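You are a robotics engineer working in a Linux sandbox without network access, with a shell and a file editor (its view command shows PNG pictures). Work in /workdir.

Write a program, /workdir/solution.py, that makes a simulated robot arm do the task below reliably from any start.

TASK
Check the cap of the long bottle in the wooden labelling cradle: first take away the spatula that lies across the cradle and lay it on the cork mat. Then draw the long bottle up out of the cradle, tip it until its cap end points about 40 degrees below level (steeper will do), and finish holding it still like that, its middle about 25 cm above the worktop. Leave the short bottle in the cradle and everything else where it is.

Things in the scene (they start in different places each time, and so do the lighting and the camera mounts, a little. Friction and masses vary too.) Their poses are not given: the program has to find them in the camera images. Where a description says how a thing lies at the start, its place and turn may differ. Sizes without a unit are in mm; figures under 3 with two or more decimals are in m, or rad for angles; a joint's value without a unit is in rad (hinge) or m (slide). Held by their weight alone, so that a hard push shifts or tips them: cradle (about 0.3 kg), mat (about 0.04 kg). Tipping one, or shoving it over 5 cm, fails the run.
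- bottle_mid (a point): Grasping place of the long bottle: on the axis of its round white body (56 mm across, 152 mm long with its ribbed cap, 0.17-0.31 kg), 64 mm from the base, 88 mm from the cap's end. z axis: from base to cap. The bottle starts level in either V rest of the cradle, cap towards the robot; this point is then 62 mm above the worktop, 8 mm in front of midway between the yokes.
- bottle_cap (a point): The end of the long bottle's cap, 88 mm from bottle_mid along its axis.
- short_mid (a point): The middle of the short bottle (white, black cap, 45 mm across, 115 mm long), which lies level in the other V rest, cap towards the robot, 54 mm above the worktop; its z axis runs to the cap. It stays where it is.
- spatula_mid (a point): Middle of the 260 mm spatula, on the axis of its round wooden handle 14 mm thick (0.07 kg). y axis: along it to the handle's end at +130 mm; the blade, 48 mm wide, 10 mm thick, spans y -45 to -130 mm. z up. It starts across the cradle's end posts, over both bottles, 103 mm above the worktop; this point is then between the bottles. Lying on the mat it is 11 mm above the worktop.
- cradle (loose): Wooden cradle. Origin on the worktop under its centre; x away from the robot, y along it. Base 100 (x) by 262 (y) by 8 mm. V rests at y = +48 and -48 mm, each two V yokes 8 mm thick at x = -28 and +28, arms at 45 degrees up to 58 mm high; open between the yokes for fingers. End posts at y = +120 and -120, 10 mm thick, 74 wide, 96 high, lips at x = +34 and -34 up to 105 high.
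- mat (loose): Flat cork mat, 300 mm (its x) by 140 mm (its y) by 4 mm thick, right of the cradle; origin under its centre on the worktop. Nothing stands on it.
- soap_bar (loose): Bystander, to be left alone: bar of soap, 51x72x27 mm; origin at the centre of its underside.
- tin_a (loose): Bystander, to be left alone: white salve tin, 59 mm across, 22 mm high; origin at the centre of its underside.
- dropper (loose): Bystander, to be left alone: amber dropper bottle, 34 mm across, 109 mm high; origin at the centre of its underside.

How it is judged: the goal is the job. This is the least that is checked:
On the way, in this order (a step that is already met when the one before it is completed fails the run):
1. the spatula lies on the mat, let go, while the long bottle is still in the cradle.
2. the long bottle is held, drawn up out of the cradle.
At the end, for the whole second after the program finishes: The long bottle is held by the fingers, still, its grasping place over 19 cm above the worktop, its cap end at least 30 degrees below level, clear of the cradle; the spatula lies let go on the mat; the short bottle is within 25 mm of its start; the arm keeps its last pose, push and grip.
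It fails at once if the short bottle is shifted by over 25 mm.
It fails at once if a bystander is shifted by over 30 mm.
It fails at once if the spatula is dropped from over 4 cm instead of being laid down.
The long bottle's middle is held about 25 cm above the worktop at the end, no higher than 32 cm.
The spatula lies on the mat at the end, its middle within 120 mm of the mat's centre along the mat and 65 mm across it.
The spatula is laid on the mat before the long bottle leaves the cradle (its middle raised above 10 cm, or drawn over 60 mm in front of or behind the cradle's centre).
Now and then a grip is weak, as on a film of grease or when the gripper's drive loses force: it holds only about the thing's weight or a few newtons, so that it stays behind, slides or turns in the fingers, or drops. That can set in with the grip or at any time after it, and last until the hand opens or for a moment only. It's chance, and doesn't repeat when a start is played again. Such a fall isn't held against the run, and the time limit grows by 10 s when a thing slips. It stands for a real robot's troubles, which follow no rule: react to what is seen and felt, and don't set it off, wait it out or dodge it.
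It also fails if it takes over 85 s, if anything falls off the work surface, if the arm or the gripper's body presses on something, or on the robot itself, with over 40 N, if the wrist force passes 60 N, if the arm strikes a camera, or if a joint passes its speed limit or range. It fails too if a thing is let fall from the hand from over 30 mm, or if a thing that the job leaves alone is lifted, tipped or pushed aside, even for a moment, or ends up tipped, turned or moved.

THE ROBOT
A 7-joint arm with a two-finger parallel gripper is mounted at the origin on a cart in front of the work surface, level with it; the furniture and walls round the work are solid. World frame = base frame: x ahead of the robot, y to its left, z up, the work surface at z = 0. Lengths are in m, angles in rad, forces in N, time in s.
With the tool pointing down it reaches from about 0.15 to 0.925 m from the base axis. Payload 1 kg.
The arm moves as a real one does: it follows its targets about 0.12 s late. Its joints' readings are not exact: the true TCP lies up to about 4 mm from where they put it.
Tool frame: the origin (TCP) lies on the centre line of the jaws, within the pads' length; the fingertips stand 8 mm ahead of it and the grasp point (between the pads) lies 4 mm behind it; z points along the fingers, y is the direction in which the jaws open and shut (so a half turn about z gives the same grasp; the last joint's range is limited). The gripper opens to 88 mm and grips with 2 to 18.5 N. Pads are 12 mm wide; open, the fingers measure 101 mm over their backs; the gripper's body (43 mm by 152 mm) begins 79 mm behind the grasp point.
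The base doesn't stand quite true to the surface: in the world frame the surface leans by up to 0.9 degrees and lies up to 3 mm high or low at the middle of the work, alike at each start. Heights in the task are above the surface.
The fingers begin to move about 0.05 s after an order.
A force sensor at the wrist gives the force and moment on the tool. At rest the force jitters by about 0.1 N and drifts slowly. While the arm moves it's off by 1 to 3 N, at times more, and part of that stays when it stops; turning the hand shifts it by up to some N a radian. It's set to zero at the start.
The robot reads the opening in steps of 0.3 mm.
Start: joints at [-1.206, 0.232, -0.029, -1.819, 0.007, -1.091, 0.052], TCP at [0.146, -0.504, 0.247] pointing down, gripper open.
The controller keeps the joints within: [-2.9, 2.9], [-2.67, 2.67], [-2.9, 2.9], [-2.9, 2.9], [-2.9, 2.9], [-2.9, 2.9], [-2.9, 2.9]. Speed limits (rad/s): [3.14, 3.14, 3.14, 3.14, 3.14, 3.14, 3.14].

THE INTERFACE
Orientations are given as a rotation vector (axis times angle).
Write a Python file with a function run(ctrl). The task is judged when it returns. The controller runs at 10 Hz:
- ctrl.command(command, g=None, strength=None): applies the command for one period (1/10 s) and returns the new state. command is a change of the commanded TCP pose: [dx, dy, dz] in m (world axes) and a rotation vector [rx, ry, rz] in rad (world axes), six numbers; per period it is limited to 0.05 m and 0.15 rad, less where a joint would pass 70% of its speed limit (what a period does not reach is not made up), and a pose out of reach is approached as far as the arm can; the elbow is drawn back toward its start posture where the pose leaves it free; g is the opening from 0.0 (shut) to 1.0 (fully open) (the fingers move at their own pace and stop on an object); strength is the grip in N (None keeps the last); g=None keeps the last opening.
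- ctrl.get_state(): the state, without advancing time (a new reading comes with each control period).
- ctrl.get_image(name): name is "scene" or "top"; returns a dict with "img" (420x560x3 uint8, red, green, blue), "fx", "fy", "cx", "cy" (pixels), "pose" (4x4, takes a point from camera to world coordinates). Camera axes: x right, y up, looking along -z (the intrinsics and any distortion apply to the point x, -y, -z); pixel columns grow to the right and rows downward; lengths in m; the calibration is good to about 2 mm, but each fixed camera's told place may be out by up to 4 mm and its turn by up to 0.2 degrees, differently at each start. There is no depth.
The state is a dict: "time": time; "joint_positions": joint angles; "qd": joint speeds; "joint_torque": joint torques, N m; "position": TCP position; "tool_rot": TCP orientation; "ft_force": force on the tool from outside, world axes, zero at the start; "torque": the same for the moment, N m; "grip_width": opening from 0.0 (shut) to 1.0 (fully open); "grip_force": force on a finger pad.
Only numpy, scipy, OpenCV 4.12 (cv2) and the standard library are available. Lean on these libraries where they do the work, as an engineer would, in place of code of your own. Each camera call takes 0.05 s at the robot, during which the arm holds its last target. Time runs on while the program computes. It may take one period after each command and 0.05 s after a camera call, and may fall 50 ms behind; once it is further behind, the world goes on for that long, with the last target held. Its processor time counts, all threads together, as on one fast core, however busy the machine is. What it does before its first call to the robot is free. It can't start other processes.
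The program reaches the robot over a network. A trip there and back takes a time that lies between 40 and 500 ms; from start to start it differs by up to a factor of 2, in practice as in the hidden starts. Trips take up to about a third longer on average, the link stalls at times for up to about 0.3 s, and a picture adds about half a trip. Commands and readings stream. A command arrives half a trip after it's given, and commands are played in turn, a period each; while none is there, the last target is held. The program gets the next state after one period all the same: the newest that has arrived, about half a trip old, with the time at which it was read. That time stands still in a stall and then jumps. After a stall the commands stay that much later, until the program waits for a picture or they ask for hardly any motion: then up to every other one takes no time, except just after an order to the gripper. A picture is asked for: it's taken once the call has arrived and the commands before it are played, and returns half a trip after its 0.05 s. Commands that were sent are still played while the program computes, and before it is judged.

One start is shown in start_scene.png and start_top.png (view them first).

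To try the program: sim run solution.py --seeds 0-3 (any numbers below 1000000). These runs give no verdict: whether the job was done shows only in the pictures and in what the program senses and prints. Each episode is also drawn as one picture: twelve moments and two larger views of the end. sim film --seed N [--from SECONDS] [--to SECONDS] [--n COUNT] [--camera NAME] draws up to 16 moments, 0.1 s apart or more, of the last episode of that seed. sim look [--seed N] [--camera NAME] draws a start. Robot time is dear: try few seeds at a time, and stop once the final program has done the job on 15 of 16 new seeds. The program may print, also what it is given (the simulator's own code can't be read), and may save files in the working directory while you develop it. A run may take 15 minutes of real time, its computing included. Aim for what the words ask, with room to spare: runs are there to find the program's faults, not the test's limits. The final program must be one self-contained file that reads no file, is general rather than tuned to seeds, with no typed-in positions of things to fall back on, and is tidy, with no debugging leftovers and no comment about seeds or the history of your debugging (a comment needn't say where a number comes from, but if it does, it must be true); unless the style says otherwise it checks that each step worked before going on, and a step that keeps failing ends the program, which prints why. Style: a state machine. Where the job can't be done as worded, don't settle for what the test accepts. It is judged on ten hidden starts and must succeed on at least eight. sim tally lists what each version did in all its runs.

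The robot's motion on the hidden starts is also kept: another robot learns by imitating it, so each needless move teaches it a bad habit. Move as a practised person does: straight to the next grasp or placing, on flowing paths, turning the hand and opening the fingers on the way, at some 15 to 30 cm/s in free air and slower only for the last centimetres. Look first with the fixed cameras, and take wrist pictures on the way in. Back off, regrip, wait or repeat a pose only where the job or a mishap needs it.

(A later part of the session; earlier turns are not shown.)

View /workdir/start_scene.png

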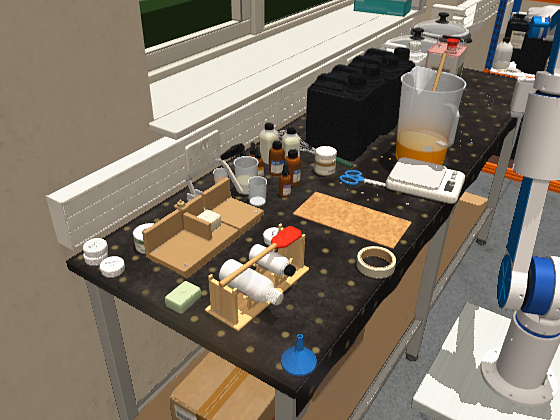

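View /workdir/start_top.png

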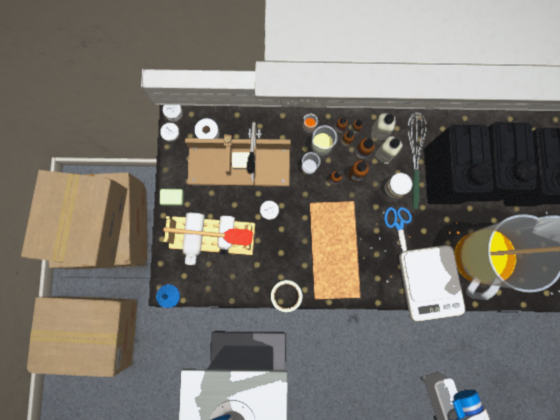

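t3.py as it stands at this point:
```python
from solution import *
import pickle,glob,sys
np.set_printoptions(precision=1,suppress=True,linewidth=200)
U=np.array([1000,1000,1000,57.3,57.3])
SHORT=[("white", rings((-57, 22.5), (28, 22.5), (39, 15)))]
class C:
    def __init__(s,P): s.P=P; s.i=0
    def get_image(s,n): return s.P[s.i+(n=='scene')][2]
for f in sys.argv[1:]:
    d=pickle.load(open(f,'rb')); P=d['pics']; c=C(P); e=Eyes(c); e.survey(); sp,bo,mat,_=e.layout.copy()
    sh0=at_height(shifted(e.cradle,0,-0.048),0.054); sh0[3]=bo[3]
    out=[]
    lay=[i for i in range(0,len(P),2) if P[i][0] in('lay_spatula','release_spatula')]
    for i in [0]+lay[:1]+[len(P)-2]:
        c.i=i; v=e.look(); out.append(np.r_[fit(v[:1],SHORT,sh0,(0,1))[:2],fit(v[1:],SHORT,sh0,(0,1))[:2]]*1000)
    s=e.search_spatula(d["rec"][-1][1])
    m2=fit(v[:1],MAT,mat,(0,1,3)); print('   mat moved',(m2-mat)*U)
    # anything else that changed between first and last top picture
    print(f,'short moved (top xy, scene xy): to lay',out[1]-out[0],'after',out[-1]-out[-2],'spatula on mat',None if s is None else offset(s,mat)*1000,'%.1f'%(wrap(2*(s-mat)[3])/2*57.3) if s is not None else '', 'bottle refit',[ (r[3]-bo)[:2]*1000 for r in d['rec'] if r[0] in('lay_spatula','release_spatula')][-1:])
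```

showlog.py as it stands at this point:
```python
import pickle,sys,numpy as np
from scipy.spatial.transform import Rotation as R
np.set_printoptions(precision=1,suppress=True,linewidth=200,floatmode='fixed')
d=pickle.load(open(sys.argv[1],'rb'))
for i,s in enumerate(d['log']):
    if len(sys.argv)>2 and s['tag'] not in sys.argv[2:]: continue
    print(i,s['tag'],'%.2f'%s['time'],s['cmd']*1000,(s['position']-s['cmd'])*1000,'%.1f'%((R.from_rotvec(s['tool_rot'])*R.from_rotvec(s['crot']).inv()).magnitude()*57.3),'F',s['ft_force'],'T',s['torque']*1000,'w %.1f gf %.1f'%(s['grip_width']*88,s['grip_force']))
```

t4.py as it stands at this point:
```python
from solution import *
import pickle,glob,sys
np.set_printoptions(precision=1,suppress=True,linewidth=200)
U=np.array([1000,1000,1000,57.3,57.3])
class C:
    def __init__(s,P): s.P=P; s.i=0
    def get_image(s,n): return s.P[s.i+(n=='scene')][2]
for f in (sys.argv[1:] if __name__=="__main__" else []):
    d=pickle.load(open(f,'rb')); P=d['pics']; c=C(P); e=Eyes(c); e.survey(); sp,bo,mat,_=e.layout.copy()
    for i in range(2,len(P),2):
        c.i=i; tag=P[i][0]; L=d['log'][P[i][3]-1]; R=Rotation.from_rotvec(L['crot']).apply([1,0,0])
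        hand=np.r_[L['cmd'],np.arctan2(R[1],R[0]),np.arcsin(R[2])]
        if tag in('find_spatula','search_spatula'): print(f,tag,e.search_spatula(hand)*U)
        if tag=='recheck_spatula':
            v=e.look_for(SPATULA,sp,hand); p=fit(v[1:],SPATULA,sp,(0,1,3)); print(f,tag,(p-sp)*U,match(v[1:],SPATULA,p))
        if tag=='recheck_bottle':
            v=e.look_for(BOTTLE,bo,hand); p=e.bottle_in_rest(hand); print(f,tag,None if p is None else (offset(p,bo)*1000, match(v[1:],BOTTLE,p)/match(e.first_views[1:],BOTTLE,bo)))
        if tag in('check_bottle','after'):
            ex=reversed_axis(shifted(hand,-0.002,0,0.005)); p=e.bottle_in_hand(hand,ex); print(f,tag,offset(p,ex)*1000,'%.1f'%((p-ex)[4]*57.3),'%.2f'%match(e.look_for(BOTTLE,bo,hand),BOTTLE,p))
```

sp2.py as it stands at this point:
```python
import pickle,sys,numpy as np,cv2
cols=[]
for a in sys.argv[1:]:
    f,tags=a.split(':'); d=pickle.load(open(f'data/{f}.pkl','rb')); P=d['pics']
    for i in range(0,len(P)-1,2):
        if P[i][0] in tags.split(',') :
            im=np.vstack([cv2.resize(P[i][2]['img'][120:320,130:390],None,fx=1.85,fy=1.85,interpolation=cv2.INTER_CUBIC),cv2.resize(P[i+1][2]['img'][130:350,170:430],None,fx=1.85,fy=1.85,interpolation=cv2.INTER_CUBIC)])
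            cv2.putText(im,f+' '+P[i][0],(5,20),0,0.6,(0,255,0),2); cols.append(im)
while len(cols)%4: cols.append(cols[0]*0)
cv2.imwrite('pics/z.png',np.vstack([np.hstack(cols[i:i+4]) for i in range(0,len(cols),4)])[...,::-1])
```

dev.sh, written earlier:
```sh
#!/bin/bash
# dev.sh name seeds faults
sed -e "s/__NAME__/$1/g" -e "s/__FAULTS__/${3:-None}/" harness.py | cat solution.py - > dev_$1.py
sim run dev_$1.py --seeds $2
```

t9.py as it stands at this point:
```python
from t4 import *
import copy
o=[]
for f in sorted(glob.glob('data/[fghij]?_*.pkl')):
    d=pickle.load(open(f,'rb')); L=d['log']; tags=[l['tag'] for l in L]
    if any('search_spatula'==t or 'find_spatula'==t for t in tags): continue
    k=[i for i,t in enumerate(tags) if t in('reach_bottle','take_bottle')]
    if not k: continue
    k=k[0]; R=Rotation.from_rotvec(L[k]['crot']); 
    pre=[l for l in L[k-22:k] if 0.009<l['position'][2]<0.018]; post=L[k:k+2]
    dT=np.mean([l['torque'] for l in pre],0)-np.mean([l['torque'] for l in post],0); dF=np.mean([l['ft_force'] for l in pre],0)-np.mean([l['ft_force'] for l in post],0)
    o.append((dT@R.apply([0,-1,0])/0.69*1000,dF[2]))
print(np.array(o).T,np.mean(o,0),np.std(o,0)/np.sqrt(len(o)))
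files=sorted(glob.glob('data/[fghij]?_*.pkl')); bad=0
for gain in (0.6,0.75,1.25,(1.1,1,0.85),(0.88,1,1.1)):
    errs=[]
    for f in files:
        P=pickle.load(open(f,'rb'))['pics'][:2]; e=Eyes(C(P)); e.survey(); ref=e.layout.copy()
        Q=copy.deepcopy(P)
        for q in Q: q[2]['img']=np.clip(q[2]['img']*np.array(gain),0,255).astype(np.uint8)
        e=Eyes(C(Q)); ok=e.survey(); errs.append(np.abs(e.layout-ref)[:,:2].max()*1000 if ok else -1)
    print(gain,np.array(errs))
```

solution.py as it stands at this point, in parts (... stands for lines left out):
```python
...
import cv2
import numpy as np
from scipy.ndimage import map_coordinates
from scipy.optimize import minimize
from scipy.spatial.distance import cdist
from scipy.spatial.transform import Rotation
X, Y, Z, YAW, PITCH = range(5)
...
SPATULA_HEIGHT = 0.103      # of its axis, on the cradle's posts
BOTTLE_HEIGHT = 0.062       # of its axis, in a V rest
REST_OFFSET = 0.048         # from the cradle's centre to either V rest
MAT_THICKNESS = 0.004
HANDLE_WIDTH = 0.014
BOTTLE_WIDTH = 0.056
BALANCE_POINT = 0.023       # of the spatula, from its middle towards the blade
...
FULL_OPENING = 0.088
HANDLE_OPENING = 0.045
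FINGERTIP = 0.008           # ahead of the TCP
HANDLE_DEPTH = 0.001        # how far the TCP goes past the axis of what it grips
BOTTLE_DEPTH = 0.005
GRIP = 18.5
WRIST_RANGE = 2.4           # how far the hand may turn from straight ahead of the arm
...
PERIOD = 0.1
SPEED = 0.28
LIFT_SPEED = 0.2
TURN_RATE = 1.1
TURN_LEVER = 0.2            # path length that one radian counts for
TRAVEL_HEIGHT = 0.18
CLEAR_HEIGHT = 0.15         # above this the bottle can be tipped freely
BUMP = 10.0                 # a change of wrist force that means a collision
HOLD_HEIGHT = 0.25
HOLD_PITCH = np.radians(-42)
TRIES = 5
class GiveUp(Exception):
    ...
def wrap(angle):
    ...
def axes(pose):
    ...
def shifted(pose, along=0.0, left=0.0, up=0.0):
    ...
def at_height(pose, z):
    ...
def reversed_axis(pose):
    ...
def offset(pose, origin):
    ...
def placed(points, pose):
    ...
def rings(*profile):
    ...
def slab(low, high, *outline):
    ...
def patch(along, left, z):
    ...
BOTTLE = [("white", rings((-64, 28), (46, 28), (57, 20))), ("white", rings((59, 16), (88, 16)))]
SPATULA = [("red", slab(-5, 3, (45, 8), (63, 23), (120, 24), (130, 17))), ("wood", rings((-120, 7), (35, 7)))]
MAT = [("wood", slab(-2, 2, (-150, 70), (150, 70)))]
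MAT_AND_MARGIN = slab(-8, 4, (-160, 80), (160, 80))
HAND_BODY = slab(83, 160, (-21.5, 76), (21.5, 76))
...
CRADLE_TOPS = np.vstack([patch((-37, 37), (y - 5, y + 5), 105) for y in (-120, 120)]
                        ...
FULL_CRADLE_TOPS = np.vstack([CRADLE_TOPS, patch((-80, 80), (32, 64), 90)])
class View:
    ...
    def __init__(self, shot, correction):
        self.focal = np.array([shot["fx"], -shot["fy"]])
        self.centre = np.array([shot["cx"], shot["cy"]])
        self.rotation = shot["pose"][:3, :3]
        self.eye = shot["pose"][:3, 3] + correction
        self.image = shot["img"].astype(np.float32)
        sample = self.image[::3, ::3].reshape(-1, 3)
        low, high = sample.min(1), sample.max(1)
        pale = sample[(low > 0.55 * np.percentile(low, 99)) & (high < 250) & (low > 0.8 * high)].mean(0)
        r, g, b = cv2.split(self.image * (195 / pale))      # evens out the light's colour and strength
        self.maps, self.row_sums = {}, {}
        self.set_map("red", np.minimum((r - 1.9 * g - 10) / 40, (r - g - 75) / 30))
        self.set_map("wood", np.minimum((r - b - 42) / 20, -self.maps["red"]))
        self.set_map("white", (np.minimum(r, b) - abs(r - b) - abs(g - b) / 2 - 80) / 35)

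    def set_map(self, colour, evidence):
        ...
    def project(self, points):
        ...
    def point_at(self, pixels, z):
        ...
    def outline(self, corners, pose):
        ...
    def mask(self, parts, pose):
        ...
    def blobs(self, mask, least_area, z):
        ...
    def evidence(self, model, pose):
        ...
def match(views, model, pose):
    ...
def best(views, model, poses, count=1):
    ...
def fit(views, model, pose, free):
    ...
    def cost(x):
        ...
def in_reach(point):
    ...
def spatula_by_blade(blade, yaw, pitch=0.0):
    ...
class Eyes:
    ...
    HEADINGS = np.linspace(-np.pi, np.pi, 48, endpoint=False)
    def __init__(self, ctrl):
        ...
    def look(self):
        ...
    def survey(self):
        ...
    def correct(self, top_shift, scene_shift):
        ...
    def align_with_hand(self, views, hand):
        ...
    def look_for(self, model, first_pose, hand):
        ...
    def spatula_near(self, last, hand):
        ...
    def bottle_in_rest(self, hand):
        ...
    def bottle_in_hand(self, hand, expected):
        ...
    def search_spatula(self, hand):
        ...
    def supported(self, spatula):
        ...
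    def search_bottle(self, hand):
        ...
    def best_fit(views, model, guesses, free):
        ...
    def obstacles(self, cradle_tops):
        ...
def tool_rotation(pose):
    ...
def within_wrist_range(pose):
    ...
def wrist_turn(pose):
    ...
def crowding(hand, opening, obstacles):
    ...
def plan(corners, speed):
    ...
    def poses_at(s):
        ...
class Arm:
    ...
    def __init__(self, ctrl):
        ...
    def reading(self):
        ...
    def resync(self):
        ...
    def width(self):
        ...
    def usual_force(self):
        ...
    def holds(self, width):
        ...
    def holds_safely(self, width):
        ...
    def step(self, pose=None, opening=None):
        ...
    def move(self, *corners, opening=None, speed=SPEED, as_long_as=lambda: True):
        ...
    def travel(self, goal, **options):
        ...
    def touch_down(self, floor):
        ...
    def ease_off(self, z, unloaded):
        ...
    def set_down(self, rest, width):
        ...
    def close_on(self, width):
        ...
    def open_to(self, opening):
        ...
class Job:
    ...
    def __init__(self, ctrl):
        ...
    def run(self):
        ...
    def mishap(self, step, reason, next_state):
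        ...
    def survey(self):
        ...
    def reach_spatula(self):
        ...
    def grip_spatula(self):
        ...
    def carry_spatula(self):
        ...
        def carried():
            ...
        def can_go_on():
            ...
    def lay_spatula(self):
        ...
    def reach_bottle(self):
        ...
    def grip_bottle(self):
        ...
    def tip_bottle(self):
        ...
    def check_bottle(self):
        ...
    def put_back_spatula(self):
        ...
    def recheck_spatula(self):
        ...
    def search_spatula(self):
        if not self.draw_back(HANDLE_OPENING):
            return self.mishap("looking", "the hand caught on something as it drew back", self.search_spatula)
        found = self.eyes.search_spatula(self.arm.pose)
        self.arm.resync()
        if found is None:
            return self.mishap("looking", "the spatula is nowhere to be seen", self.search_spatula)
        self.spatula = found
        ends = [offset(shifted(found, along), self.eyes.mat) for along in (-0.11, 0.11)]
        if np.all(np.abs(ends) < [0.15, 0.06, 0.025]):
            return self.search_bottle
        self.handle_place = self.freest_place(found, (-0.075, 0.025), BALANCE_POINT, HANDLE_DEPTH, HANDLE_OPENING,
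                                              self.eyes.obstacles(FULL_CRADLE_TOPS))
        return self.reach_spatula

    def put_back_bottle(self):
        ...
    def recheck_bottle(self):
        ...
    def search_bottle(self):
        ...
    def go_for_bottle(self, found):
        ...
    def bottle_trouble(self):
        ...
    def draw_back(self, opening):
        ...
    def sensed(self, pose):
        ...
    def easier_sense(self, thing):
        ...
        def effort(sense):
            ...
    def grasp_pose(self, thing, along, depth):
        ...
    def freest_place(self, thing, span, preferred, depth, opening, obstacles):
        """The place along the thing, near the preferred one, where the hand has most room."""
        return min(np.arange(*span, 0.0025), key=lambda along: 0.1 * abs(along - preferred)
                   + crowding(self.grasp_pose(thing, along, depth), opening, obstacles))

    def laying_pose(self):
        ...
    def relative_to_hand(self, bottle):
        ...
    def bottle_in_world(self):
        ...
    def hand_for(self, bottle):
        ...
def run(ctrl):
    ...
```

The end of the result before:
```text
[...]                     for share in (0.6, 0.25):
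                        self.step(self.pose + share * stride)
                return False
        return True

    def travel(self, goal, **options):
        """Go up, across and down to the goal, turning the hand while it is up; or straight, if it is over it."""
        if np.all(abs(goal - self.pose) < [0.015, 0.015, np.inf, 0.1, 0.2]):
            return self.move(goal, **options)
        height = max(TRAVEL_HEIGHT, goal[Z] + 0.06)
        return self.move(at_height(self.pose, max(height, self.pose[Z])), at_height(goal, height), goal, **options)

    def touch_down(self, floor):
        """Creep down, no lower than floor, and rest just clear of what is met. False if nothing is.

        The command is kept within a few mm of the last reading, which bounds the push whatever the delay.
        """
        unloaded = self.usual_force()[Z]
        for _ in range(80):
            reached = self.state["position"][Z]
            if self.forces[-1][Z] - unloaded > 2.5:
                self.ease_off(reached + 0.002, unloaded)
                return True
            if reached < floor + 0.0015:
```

```bash
cd /workdir; sed -i 's|(195 / pale)|(208 / pale)|; s|(-0.075, 0.025), BALANCE_POINT|(-0.05, 0.03), BALANCE_POINT|; s|lambda along: 0.1 \* abs(along - preferred)|lambda along: 0.15 * abs(along - preferred)|' solution.py
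sed -i 's|errs.append(np.abs(e.layout-ref)\[:,:2\].max()\*1000 if ok else -1)|errs.append(np.abs(e.layout-ref)[:,:2].max()*1000 if ok else -1); errs[-1]>4 and print(f,(e.layout-ref)*U)|' t9.py; python3 t9.py | tail -n +3
(./dev.sh k1 22 "('carry_spatula',11,'open',3)" > o1 & ./dev.sh k2 12 "('carry_spatula',1,'weak',99)" > o2 & ./dev.sh k3 25 "('tip_bottle',3,'hidden',99)" > o3 & ./dev.sh k4 26 "('tip_bottle',1,'weak',99)" > o4 & wait); cat o1 o2 o3 o4; python3 t3.py data/k*.pkl
```

```text
0.6 [0.1 0.1 0.3 0.2 0.1 0.2 0.1 0.2 0.3 0.2 0.2 0.1 0.1 0.2 0.1 0.2 0.1 0.2 0.2 0.2]
0.75 [0.2 0.1 0.2 0.1 0.  0.1 0.1 0.4 0.2 0.1 0.2 0.2 0.2 0.1 0.1 0.1 0.2 0.2 0.2 0.1]
1.25 [1.8 2.1 0.3 1.5 0.5 0.3 0.9 0.6 0.6 0.6 0.3 0.7 0.3 0.6 0.8 0.8 0.3 0.6 2.5 0.8]
(1.1, 1, 0.85) [0.5 0.3 0.4 1.6 0.6 0.1 0.3 0.3 0.3 0.5 0.4 0.4 0.5 0.5 0.3 0.3 0.5 1.6 0.9 0.3]
data/f4_076.pkl [[  0.1  -1.4   0.    0.2   0. ]
 [ -5.   11.7   0.   11.9   0. ]
 [  0.4  -1.4   0.    0.    0. ]
 [-15.   11.5   0.   11.9   0. ]]
(0.88, 1, 1.1) [ 0.7  0.6  0.4 15.   0.2  0.3  0.3  0.5  0.4  0.3  0.2  0.2  0.3  0.3  0.4  0.4  0.3  0.3  0.8  0.4]
seed 22: ran (29.83 s, 0.47 s of it while the program computed)
  peaks (forces smoothed over 0.04 s; joint_speed as a share of its limit): {'wrist_N': 10.62, 'joint_speed': 0.45}
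  printed:
    INJECT ('carry_spatula', 11, 'open', 3)
    6.2 s, moving the spatula: it slipped from the fingers
    spatula [525.6 -52.2 103.  -85.4   0. ] 0.023
    spatula [ 512.9 -208.9   19.4  -22.1   -6. ] 0.025000000000000064
    touch z 14.7 corr [3.  5.9 0. ]
    Done: the long bottle is held 25 cm up, its cap 43 degrees below level.
    349 survey@0.0 reach_spatula@0.0 grip_spatula@3.8 carry_spatula@4.3 recheck_spatula@6.2 search_spatula@7.3 reach_spatula@10.7 grip_spatula@14.9 carry_spatula@15.5 lay_spatula@17.8 reach_bottle@20.1 grip_bottle@23.0 tip_bottle@23.6 check_bottle@25.4
seed 22 drawn, picture: /workdir/pics/film_40_22.png
1 run
seed 12: ran (21.81 s, 0.11 s of it while the program computed)
  peaks (forces smoothed over 0.04 s; joint_speed as a share of its limit): {'wrist_N': 9.82, 'joint_speed': 0.45}
  printed:
    INJECT ('carry_spatula', 1, 'weak', 99)
    5.1 s, moving the spatula: it slipped from the fingers
    spatula [549.8  44.7 103.  -96.4   0. ] 0.023
    touch z 9.3 corr [1.3 0.6 0. ]
    Done: the long bottle is held 25 cm up, its cap 44 degrees below level.
    193 survey@0.0 reach_spatula@0.0 grip_spatula@4.0 carry_spatula@4.5 recheck_spatula@5.1 reach_spatula@5.8 grip_spatula@6.6 carry_spatula@7.1 lay_spatula@10.2 reach_bottle@12.7 grip_bottle@15.6 tip_bottle@16.1 check_bottle@17.9
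seed 12 drawn, picture: /workdir/pics/film_39_12.png
1 run
seed 25: ran (17.72 s, 0.12 s of it while the program computed)
  peaks (forces smoothed over 0.04 s; joint_speed as a share of its limit): {'wrist_N': 11.15, 'joint_speed': 0.42}
  printed:
    touch z 9.3 corr [4.4 4.3 0. ]
    INJECT ('tip_bottle', 3, 'hidden', 99)
    Done: the long bottle is held 25 cm up, its cap 44 degrees below level.
    131 survey@0.0 reach_spatula@0.0 grip_spatula@3.7 carry_spatula@4.2 lay_spatula@7.1 reach_bottle@9.3 grip_bottle@11.8 tip_bottle@12.3 check_bottle@14.1
seed 25 drawn, picture: /workdir/pics/film_38_25.png
1 run
seed 26: ran (27.17 s, 0.32 s of it while the program computed)
  peaks (forces smoothed over 0.04 s; joint_speed as a share of its limit): {'wrist_N': 11.65, 'joint_speed': 0.43}
  printed:
    touch z 9.1 corr [ 5.3 -0.5  0. ]
    INJECT ('tip_bottle', 1, 'weak', 99)
    13.9 s, lifting the bottle: the grip weakened or the bottle caught
    bottle [ 553.6    1.3   62.  -169.1    0. ] -0.0020
    bottle [ 478.1   -6.7   35.9 -183.6    6.1] 0.0000
    Done: the long bottle is held 25 cm up, its cap 62 degrees below level.
    465 survey@0.0 reach_spatula@0.0 grip_spatula@3.8 carry_spatula@4.3 lay_spatula@7.1 reach_bottle@9.8 grip_bottle@12.7 tip_bottle@13.2 put_back_bottle@13.9 recheck_bottle@14.8 search_bottle@15.7 reach_bottle@18.7 grip_bottle@20.7 tip_bottle@21.1 check_bottle@23.1
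seed 26 drawn, picture: /workdir/pics/film_41_26.png
1 run
   mat moved [-0.6  0.1  0.   0.1  0. ]
data/k1_349.pkl short moved (top xy, scene xy): to lay [-0.  -0.8  0.1 -0.3] after [0.2 2.2 0.2 1.8] spatula on mat [ 0.7 -4.   3.2] -2.0 bottle refit [array([5.6, 3.3])]
   mat moved [ 1.  -0.3  0.  -0.   0. ]
data/k2_193.pkl short moved (top xy, scene xy): to lay [-0.  -0.1 -0.1 -0.4] after [-87.5   3.2  -0.    0.3] spatula on mat [ 7.2 -2.6  5.8] 0.1 bottle refit [array([1.4, 1.6])]
   mat moved [ 1.1 -1.   0.   0.2  0. ]
data/k3_131.pkl short moved (top xy, scene xy): to lay [-0.1 -0.1 -0.2 -0.3] after [-2.   0.2  0.4  0.4] spatula on mat [-13.6  -4.2   5.5] 2.0 bottle refit [array([6.1, 2.6])]
   mat moved [ 1.  -0.8  0.   0.2  0. ]
data/k4_465.pkl short moved (top xy, scene xy): to lay [ 0.1 -1.1 -0.2 -0.3] after [ 5.3  0.2  7.1 -0.7] spatula on mat [ -0.7  10.3 -16. ] 8.7 bottle refit [array([ 4.1, -4.3])]
```

```bash
cd /workdir; python3 showlog.py data/k4_465.pkl grip_bottle tip_bottle put_back_bottle recheck_bottle | cut -c1-150 | head -52; sim film --seed 26 --from 13 --to 15.4 --n 12; cat > t10.py <<'E'
from t4 import *
for f in sorted(glob.glob('data/[fghijk]?_*.pkl')):
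    d=pickle.load(open(f,'rb')); L=d['log']; tags=[l['tag'] for l in L]
    if 'tip_bottle' not in tags: continue
    k=tags.index('tip_bottle'); g=tags.index('grip_bottle'); R=Rotation.from_rotvec(L[k]['crot'])
    pre=L[g-4:g+2]; post=L[k+3:k+8]
    if min(l['grip_force'] for l in post)<15: continue
    dT=np.mean([l['torque'] for l in post],0)-np.mean([l['torque'] for l in pre],0); W=-(np.mean([l['ft_force'] for l in post],0)-np.mean([l['ft_force'] for l in pre],0))[2]
    print(f,'W %.1f  COM ahead of grasp (towards base) %.1f'%(W,dT@R.apply([0,-1,0])/W*1000))
E
python3 t10.py; python3 sp2.py k4_465:recheck_bottle,search_bottle,after
```

View /workdir/pics/z.png

```text
114 grip_bottle 12.84 [555.6   1.6  57.0] [ 0.6 -0.7 12.1] 0.2 F [-0.2  0.2  0.3] T [ 6.8 -3.4 -7.2] w 88.1 gf 0.0
115 grip_bottle 12.94 [555.6   1.6  57.0] [ 0.4 -0.7  5.8] 0.1 F [-0.5  0.3 -0.2] T [10.2 -2.1  1.8] w 88.1 gf 0.0
116 grip_bottle 13.04 [555.6   1.6  57.0] [ 0.2 -0.6  2.2] 0.1 F [ 0.0 -0.2 -0.1] T [-11.1  -0.2  -4.1] w 85.8 gf 0.0
117 grip_bottle 13.14 [555.6   1.6  57.0] [ 0.1 -0.6  1.1] 0.1 F [0.1 0.1 0.2] T [-17.9   5.2   1.7] w 70.8 gf 0.0
118 grip_bottle 13.24 [555.6   1.6  57.0] [-0.1 -0.6  0.9] 0.1 F [0.1 0.3 0.7] T [ 11.8   2.2 -14.2] w 54.9 gf 18.5
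119 tip_bottle 13.34 [555.6   1.6  61.0] [-0.1 -0.5 -3.1] 0.1 F [0.7 0.1 0.6] T [ -10.7 -122.1   -7.0] w 54.9 gf 18.5
120 tip_bottle 13.44 [555.6   1.6  69.1] [ -0.1  -0.5 -11.2] 0.1 F [-0.1  0.1  1.7] T [  8.5 -10.9 -10.5] w 54.9 gf 18.5
121 tip_bottle 13.54 [555.6   1.6  81.3] [ -0.2  -0.6 -23.4] 0.1 F [ 0.7  0.1 -0.9] T [ -13.2 -127.5  -16.9] w 55.2 gf 2.0
122 tip_bottle 13.64 [555.6   1.6  97.6] [ -2.0  -0.6 -38.9] 0.2 F [-0.4  0.4 -3.7] T [ 23.1  14.3 -11.6] w 55.2 gf 2.0
123 tip_bottle 13.74 [555.7   1.6 116.6] [ -2.4  -0.4 -51.4] 0.5 F [ 0.0 -0.3 -3.8] T [ 19.2  -6.5 -28.0] w 55.2 gf 2.0
124 tip_bottle 13.84 [555.7   1.7 128.0] [ -1.2  -0.4 -50.7] 1.4 F [-0.0  0.1 -2.9] T [12.5 -8.2 -2.6] w 55.2 gf 2.0
125 tip_bottle 13.94 [555.7   1.7 132.8] [ -0.2  -0.4 -39.6] 1.7 F [ 0.2  0.4 -3.5] T [ 21.8 -16.9  -6.0] w 55.2 gf 2.0
126 put_back_bottle 14.04 [555.6   1.6 132.4] [  0.4  -0.4 -21.1] 1.1 F [-0.4  1.0 -3.0] T [  7.9  -1.4 -11.5] w 55.2 gf 2.0
127 put_back_bottle 14.14 [555.6   1.6 125.1] [ 0.6 -0.6  0.3] 0.8 F [-0.5  0.0 -2.2] T [-0.7 24.6  3.4] w 55.2 gf 2.0
128 put_back_bottle 14.24 [555.6   1.6 115.7] [ 0.1 -0.6 16.5] 2.0 F [ 0.1  0.7 -2.7] T [ 4.3 65.4 -5.9] w 55.2 gf 2.0
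129 put_back_bottle 14.33 [555.6   1.6 108.5] [ 0.0 -0.6 25.2] 1.7 F [ 0.0  0.3 -2.6] T [-9.1 18.5 -4.9] w 54.9 gf 2.0
130 put_back_bottle 14.44 [555.6   1.6 103.6] [ 1.2 -0.2 25.1] 1.0 F [-0.4  0.2 -0.8] T [100.6  -7.2   9.4] w 54.9 gf 2.0
131 put_back_bottle 14.54 [555.6   1.6 101.0] [ 1.4 -0.7 20.0] 0.4 F [-1.9 -0.1  3.3] T [ 44.8 316.3  -1.7] w 55.2 gf 2.0
132 put_back_bottle 14.62 [555.6   1.6 123.0] [ 1.9 -0.6 -8.5] 0.3 F [-1.9  0.3  3.1] T [ 50.4 318.9  -4.2] w 55.2 gf 2.0
133 put_back_bottle 14.74 [555.6   1.6 123.0] [  0.2  -0.7 -16.5] 0.1 F [-2.4  0.3  2.6] T [ 24.2 452.7  -7.5] w 55.2 gf 2.0
134 put_back_bottle 14.84 [555.6   1.6 123.0] [ -0.7  -0.7 -19.4] 0.1 F [-0.1 -0.6 -3.4] T [  0.2  -5.1 -11.7] w 54.9 gf 2.0
135 recheck_bottle 14.94 [555.6   1.6 123.0] [ -2.3  -0.4 -10.1] 0.3 F [-0.6 -1.0 -2.6] T [15.3 21.7 -9.1] w 54.9 gf 2.0
176 grip_bottle 20.76 [477.5  -6.7  31.0] [ 0.5 -0.7 11.4] 0.1 F [ 0.0  0.2 -0.7] T [  1.4 -36.9  11.5] w 88.1 gf 0.0
177 grip_bottle 20.86 [477.5  -6.7  31.0] [ 0.3 -0.6  5.5] 0.1 F [ 0.3 -0.2 -0.4] T [-10.7 -32.3  -4.1] w 88.1 gf 0.0
178 grip_bottle 20.95 [477.5  -6.7  31.0] [ 0.2 -0.6  2.2] 0.1 F [-0.3 -0.3 -0.1] T [ -0.3 -23.2   1.1] w 86.8 gf 0.0
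179 grip_bottle 21.05 [477.5  -6.7  31.0] [ 0.2 -0.6  1.1] 0.1 F [-0.0  0.1  0.0] T [  0.0 -57.8  -0.3] w 72.2 gf 0.0
180 grip_bottle 21.15 [477.5  -6.7  31.0] [ 0.2 -0.2  1.0] 0.1 F [-0.2  0.7  0.6] T [87.4 13.5 18.4] w 56.2 gf 18.1
181 tip_bottle 21.26 [477.5  -6.7  35.2] [ 0.3 -0.2 -3.3] 0.1 F [-0.3  0.8  0.9] T [119.5  28.3  29.8] w 55.9 gf 18.1
182 tip_bottle 21.36 [477.5  -6.7  43.9] [  0.3  -0.2 -12.0] 0.1 F [-0.2  0.9  1.5] T [93.2 49.6 31.3] w 55.9 gf 18.0
183 tip_bottle 21.46 [477.5  -6.7  57.2] [  0.2  -0.2 -25.3] 0.1 F [-0.1  0.9  1.4] T [130.6   9.3  49.3] w 55.9 gf 18.1
184 tip_bottle 21.56 [477.5  -6.7  74.9] [ -1.1  -0.4 -41.3] 0.1 F [-0.6 -0.2 -3.5] T [  16.4 -130.8  -13.7] w 55.9 gf 17.9
185 tip_bottle 21.65 [477.6  -6.7  94.9] [ -2.7  -0.4 -55.2] 0.3 F [-0.3 -0.1 -3.3] T [  19.1 -126.0   -0.4] w 55.9 gf 17.9
186 tip_bottle 21.76 [477.7  -6.7 114.8] [ -2.0  -0.2 -61.8] 0.9 F [ 0.2 -0.2 -3.7] T [  11.4 -136.3    3.5] w 55.9 gf 17.9
187 tip_bottle 21.86 [477.9  -6.7 134.8] [ -1.1  -0.3 -65.1] 2.1 F [ 1.2  1.2 -2.7] T [  10.7 -140.1  -15.9] w 55.9 gf 17.9
188 tip_bottle 21.95 [478.2  -6.7 154.8] [ -1.0  -0.4 -67.7] 4.1 F [-0.3  0.2 -2.6] T [  -0.6 -133.5   -6.2] w 55.9 gf 17.9
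189 tip_bottle 22.05 [478.6  -6.8 174.0] [ -0.9  -0.5 -67.0] 6.7 F [-0.2  0.0 -2.6] T [ 10.2 -55.0  11.1] w 55.9 gf 17.9
190 tip_bottle 22.16 [479.1  -6.8 189.0] [  0.3  -0.4 -59.6] 9.6 F [-0.1  1.0 -2.9] T [ 26.7 -69.6 -12.0] w 55.9 gf 17.9
191 tip_bottle 22.26 [479.6  -6.8 200.6] [  0.3  -0.5 -51.2] 11.9 F [-1.1  0.7 -2.4] T [ 12.5 -25.0  -4.4] w 55.9 gf 17.9
192 tip_bottle 22.36 [480.0  -6.8 210.7] [  0.1  -0.7 -42.1] 12.7 F [ 0.2  1.0 -2.7] T [17.9 20.4  3.6] w 55.9 gf 17.9
193 tip_bottle 22.46 [480.3  -6.9 219.5] [ -0.2  -0.9 -34.5] 12.2 F [-0.7 -0.1 -2.3] T [ 31.3 113.9   8.8] w 55.9 gf 17.9
194 tip_bottle 22.56 [480.6  -6.9 227.0] [ -0.7  -1.3 -29.3] 11.1 F [-0.6  0.3 -2.9] T [ 31.2 206.3   5.4] w 55.9 gf 17.9
195 tip_bottle 22.66 [480.9  -6.9 233.4] [ -1.1  -1.6 -25.1] 9.8 F [-0.3  1.0 -2.8] T [ 30.8 269.5   1.9] w 55.9 gf 17.9
196 tip_bottle 22.76 [481.1  -6.9 238.5] [ -1.2  -1.9 -21.1] 8.4 F [-0.8 -0.3 -3.3] T [ 38.2 330.5  -2.3] w 55.9 gf 17.9
197 tip_bottle 22.86 [481.2  -6.9 242.3] [ -1.2  -3.0 -17.0] 7.0 F [-0.9 -0.5 -2.5] T [  4.3 374.9 -24.1] w 55.9 gf 17.9
198 tip_bottle 22.96 [481.3  -6.9 244.9] [ -1.2  -3.3 -12.9] 5.6 F [ 0.1 -0.3 -2.8] T [ 34.9 417.5  -5.3] w 55.9 gf 17.9
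199 tip_bottle 23.06 [481.4  -6.9 246.3] [-1.0 -2.8 -8.8] 4.1 F [ 0.4 -0.1 -2.7] T [ 49.5 451.6  -2.9] w 55.9 gf 17.9
picture: /workdir/pics/part_0_26.png
data/f1_612.pkl W 2.2  COM ahead of grasp (towards base) -0.0
data/f2_402.pkl W 3.0  COM ahead of grasp (towards base) -4.4
data/f3_496.pkl W 1.6  COM ahead of grasp (towards base) -16.4
data/f4_076.pkl W 2.4  COM ahead of grasp (towards base) -3.2
data/g1_193.pkl W 2.9  COM ahead of grasp (towards base) -0.4
data/g4_069.pkl W 1.4  COM ahead of grasp (towards base) 10.2
data/h1_054.pkl W 2.7  COM ahead of grasp (towards base) -2.6
data/h4_170.pkl W 2.7  COM ahead of grasp (towards base) 1.7
data/i1_216.pkl W 2.1  COM ahead of grasp (towards base) -0.6
data/i2_060.pkl W 3.5  COM ahead of grasp (towards base) -3.0
data/j1_216.pkl W 2.3  COM ahead of grasp (towards base) 1.2
data/j2_247.pkl W 2.0  COM ahead of grasp (towards base) -6.4
data/j3_686.pkl W 3.0  COM ahead of grasp (towards base) -3.5
data/k1_349.pkl W 3.1  COM ahead of grasp (towards base) -11.2
data/k2_193.pkl W 2.7  COM ahead of grasp (towards base) -4.1
data/k3_131.pkl W 3.1  COM ahead of grasp (towards base) -2.2
```

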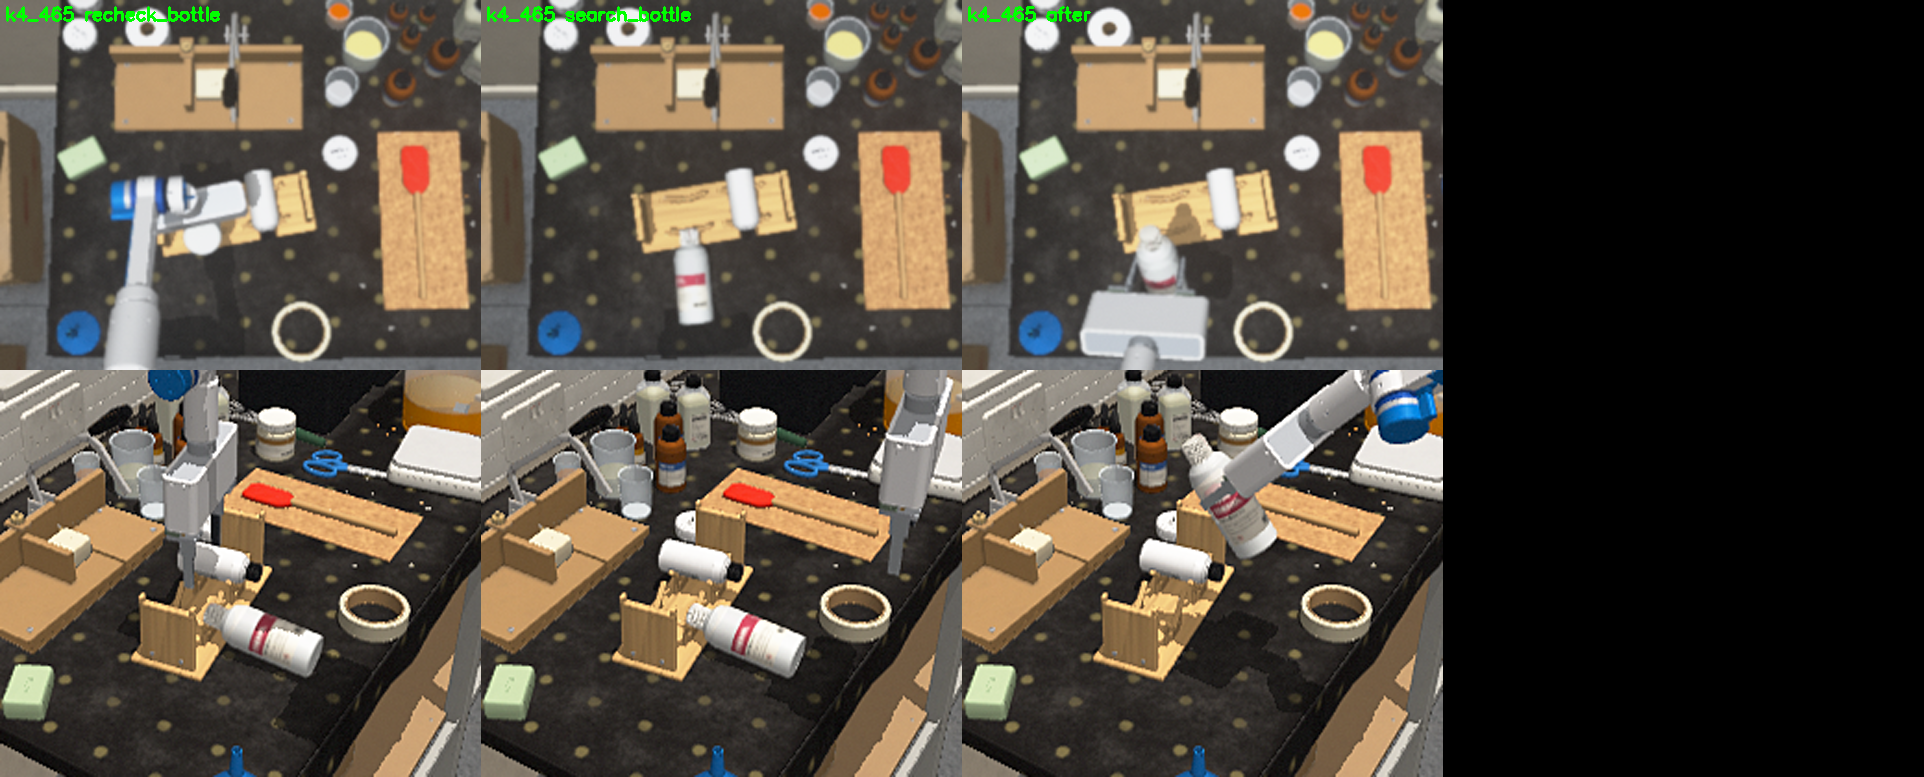

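View /workdir/pics/part_0_26.png

```bash
cd /workdir; python3 - <<'E'
import pickle,numpy as np,cv2
from solution import *
d=pickle.load(open('data/k4_465.pkl','rb')); P=d['pics']; out=[]
for i,p in enumerate(P):
    if p[0] in('search_bottle','after'):
        v=View(p[2],np.zeros(3)); c=v.project(np.array([.48,0,.04 if p[0]!='after' else .25])).astype(int)
        sl=np.s_[c[1]-45:c[1]+45,c[0]-45:c[0]+45]
        out.append(np.vstack([cv2.resize(x,None,fx=5,fy=5,interpolation=cv2.INTER_NEAREST) for x in (p[2]['img'][sl],(np.stack([v.maps[k][sl] for k in('red','wood','white')],-1)*127+128).astype(np.uint8))]))
        if p[0]=='search_bottle':
            im=p[2]['img'][sl].reshape(-1,3).astype(int); m=(im[:,0]-im[:,1]>50)&(im[:,2]>im[:,1]); print(im[m][::12])
cv2.imwrite('pics/z.png',np.hstack(out)[...,::-1])
E
```

View /workdir/pics/z.png

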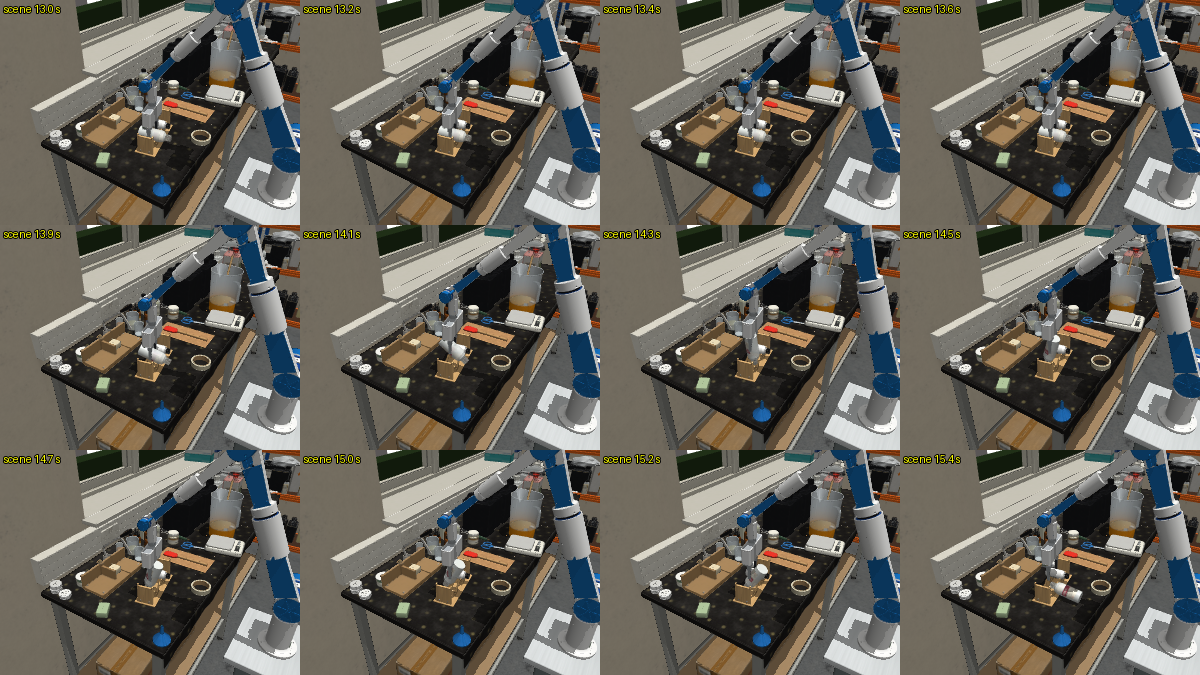

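```text
[[209 152 161]
 [215 108 126]
 [210  93 113]
 [212 113 129]
 [215 159 165]
 [178  97 107]
 [203 121 131]]
[[224 160 162]
 [222  75  97]
 [220  84 104]
 [216  82 101]
 [233 169 174]
 [230 106 122]
 [214  61  86]
 [213  98 116]
 [187  86  96]
 [119  34  47]
 [125  43  54]]
```

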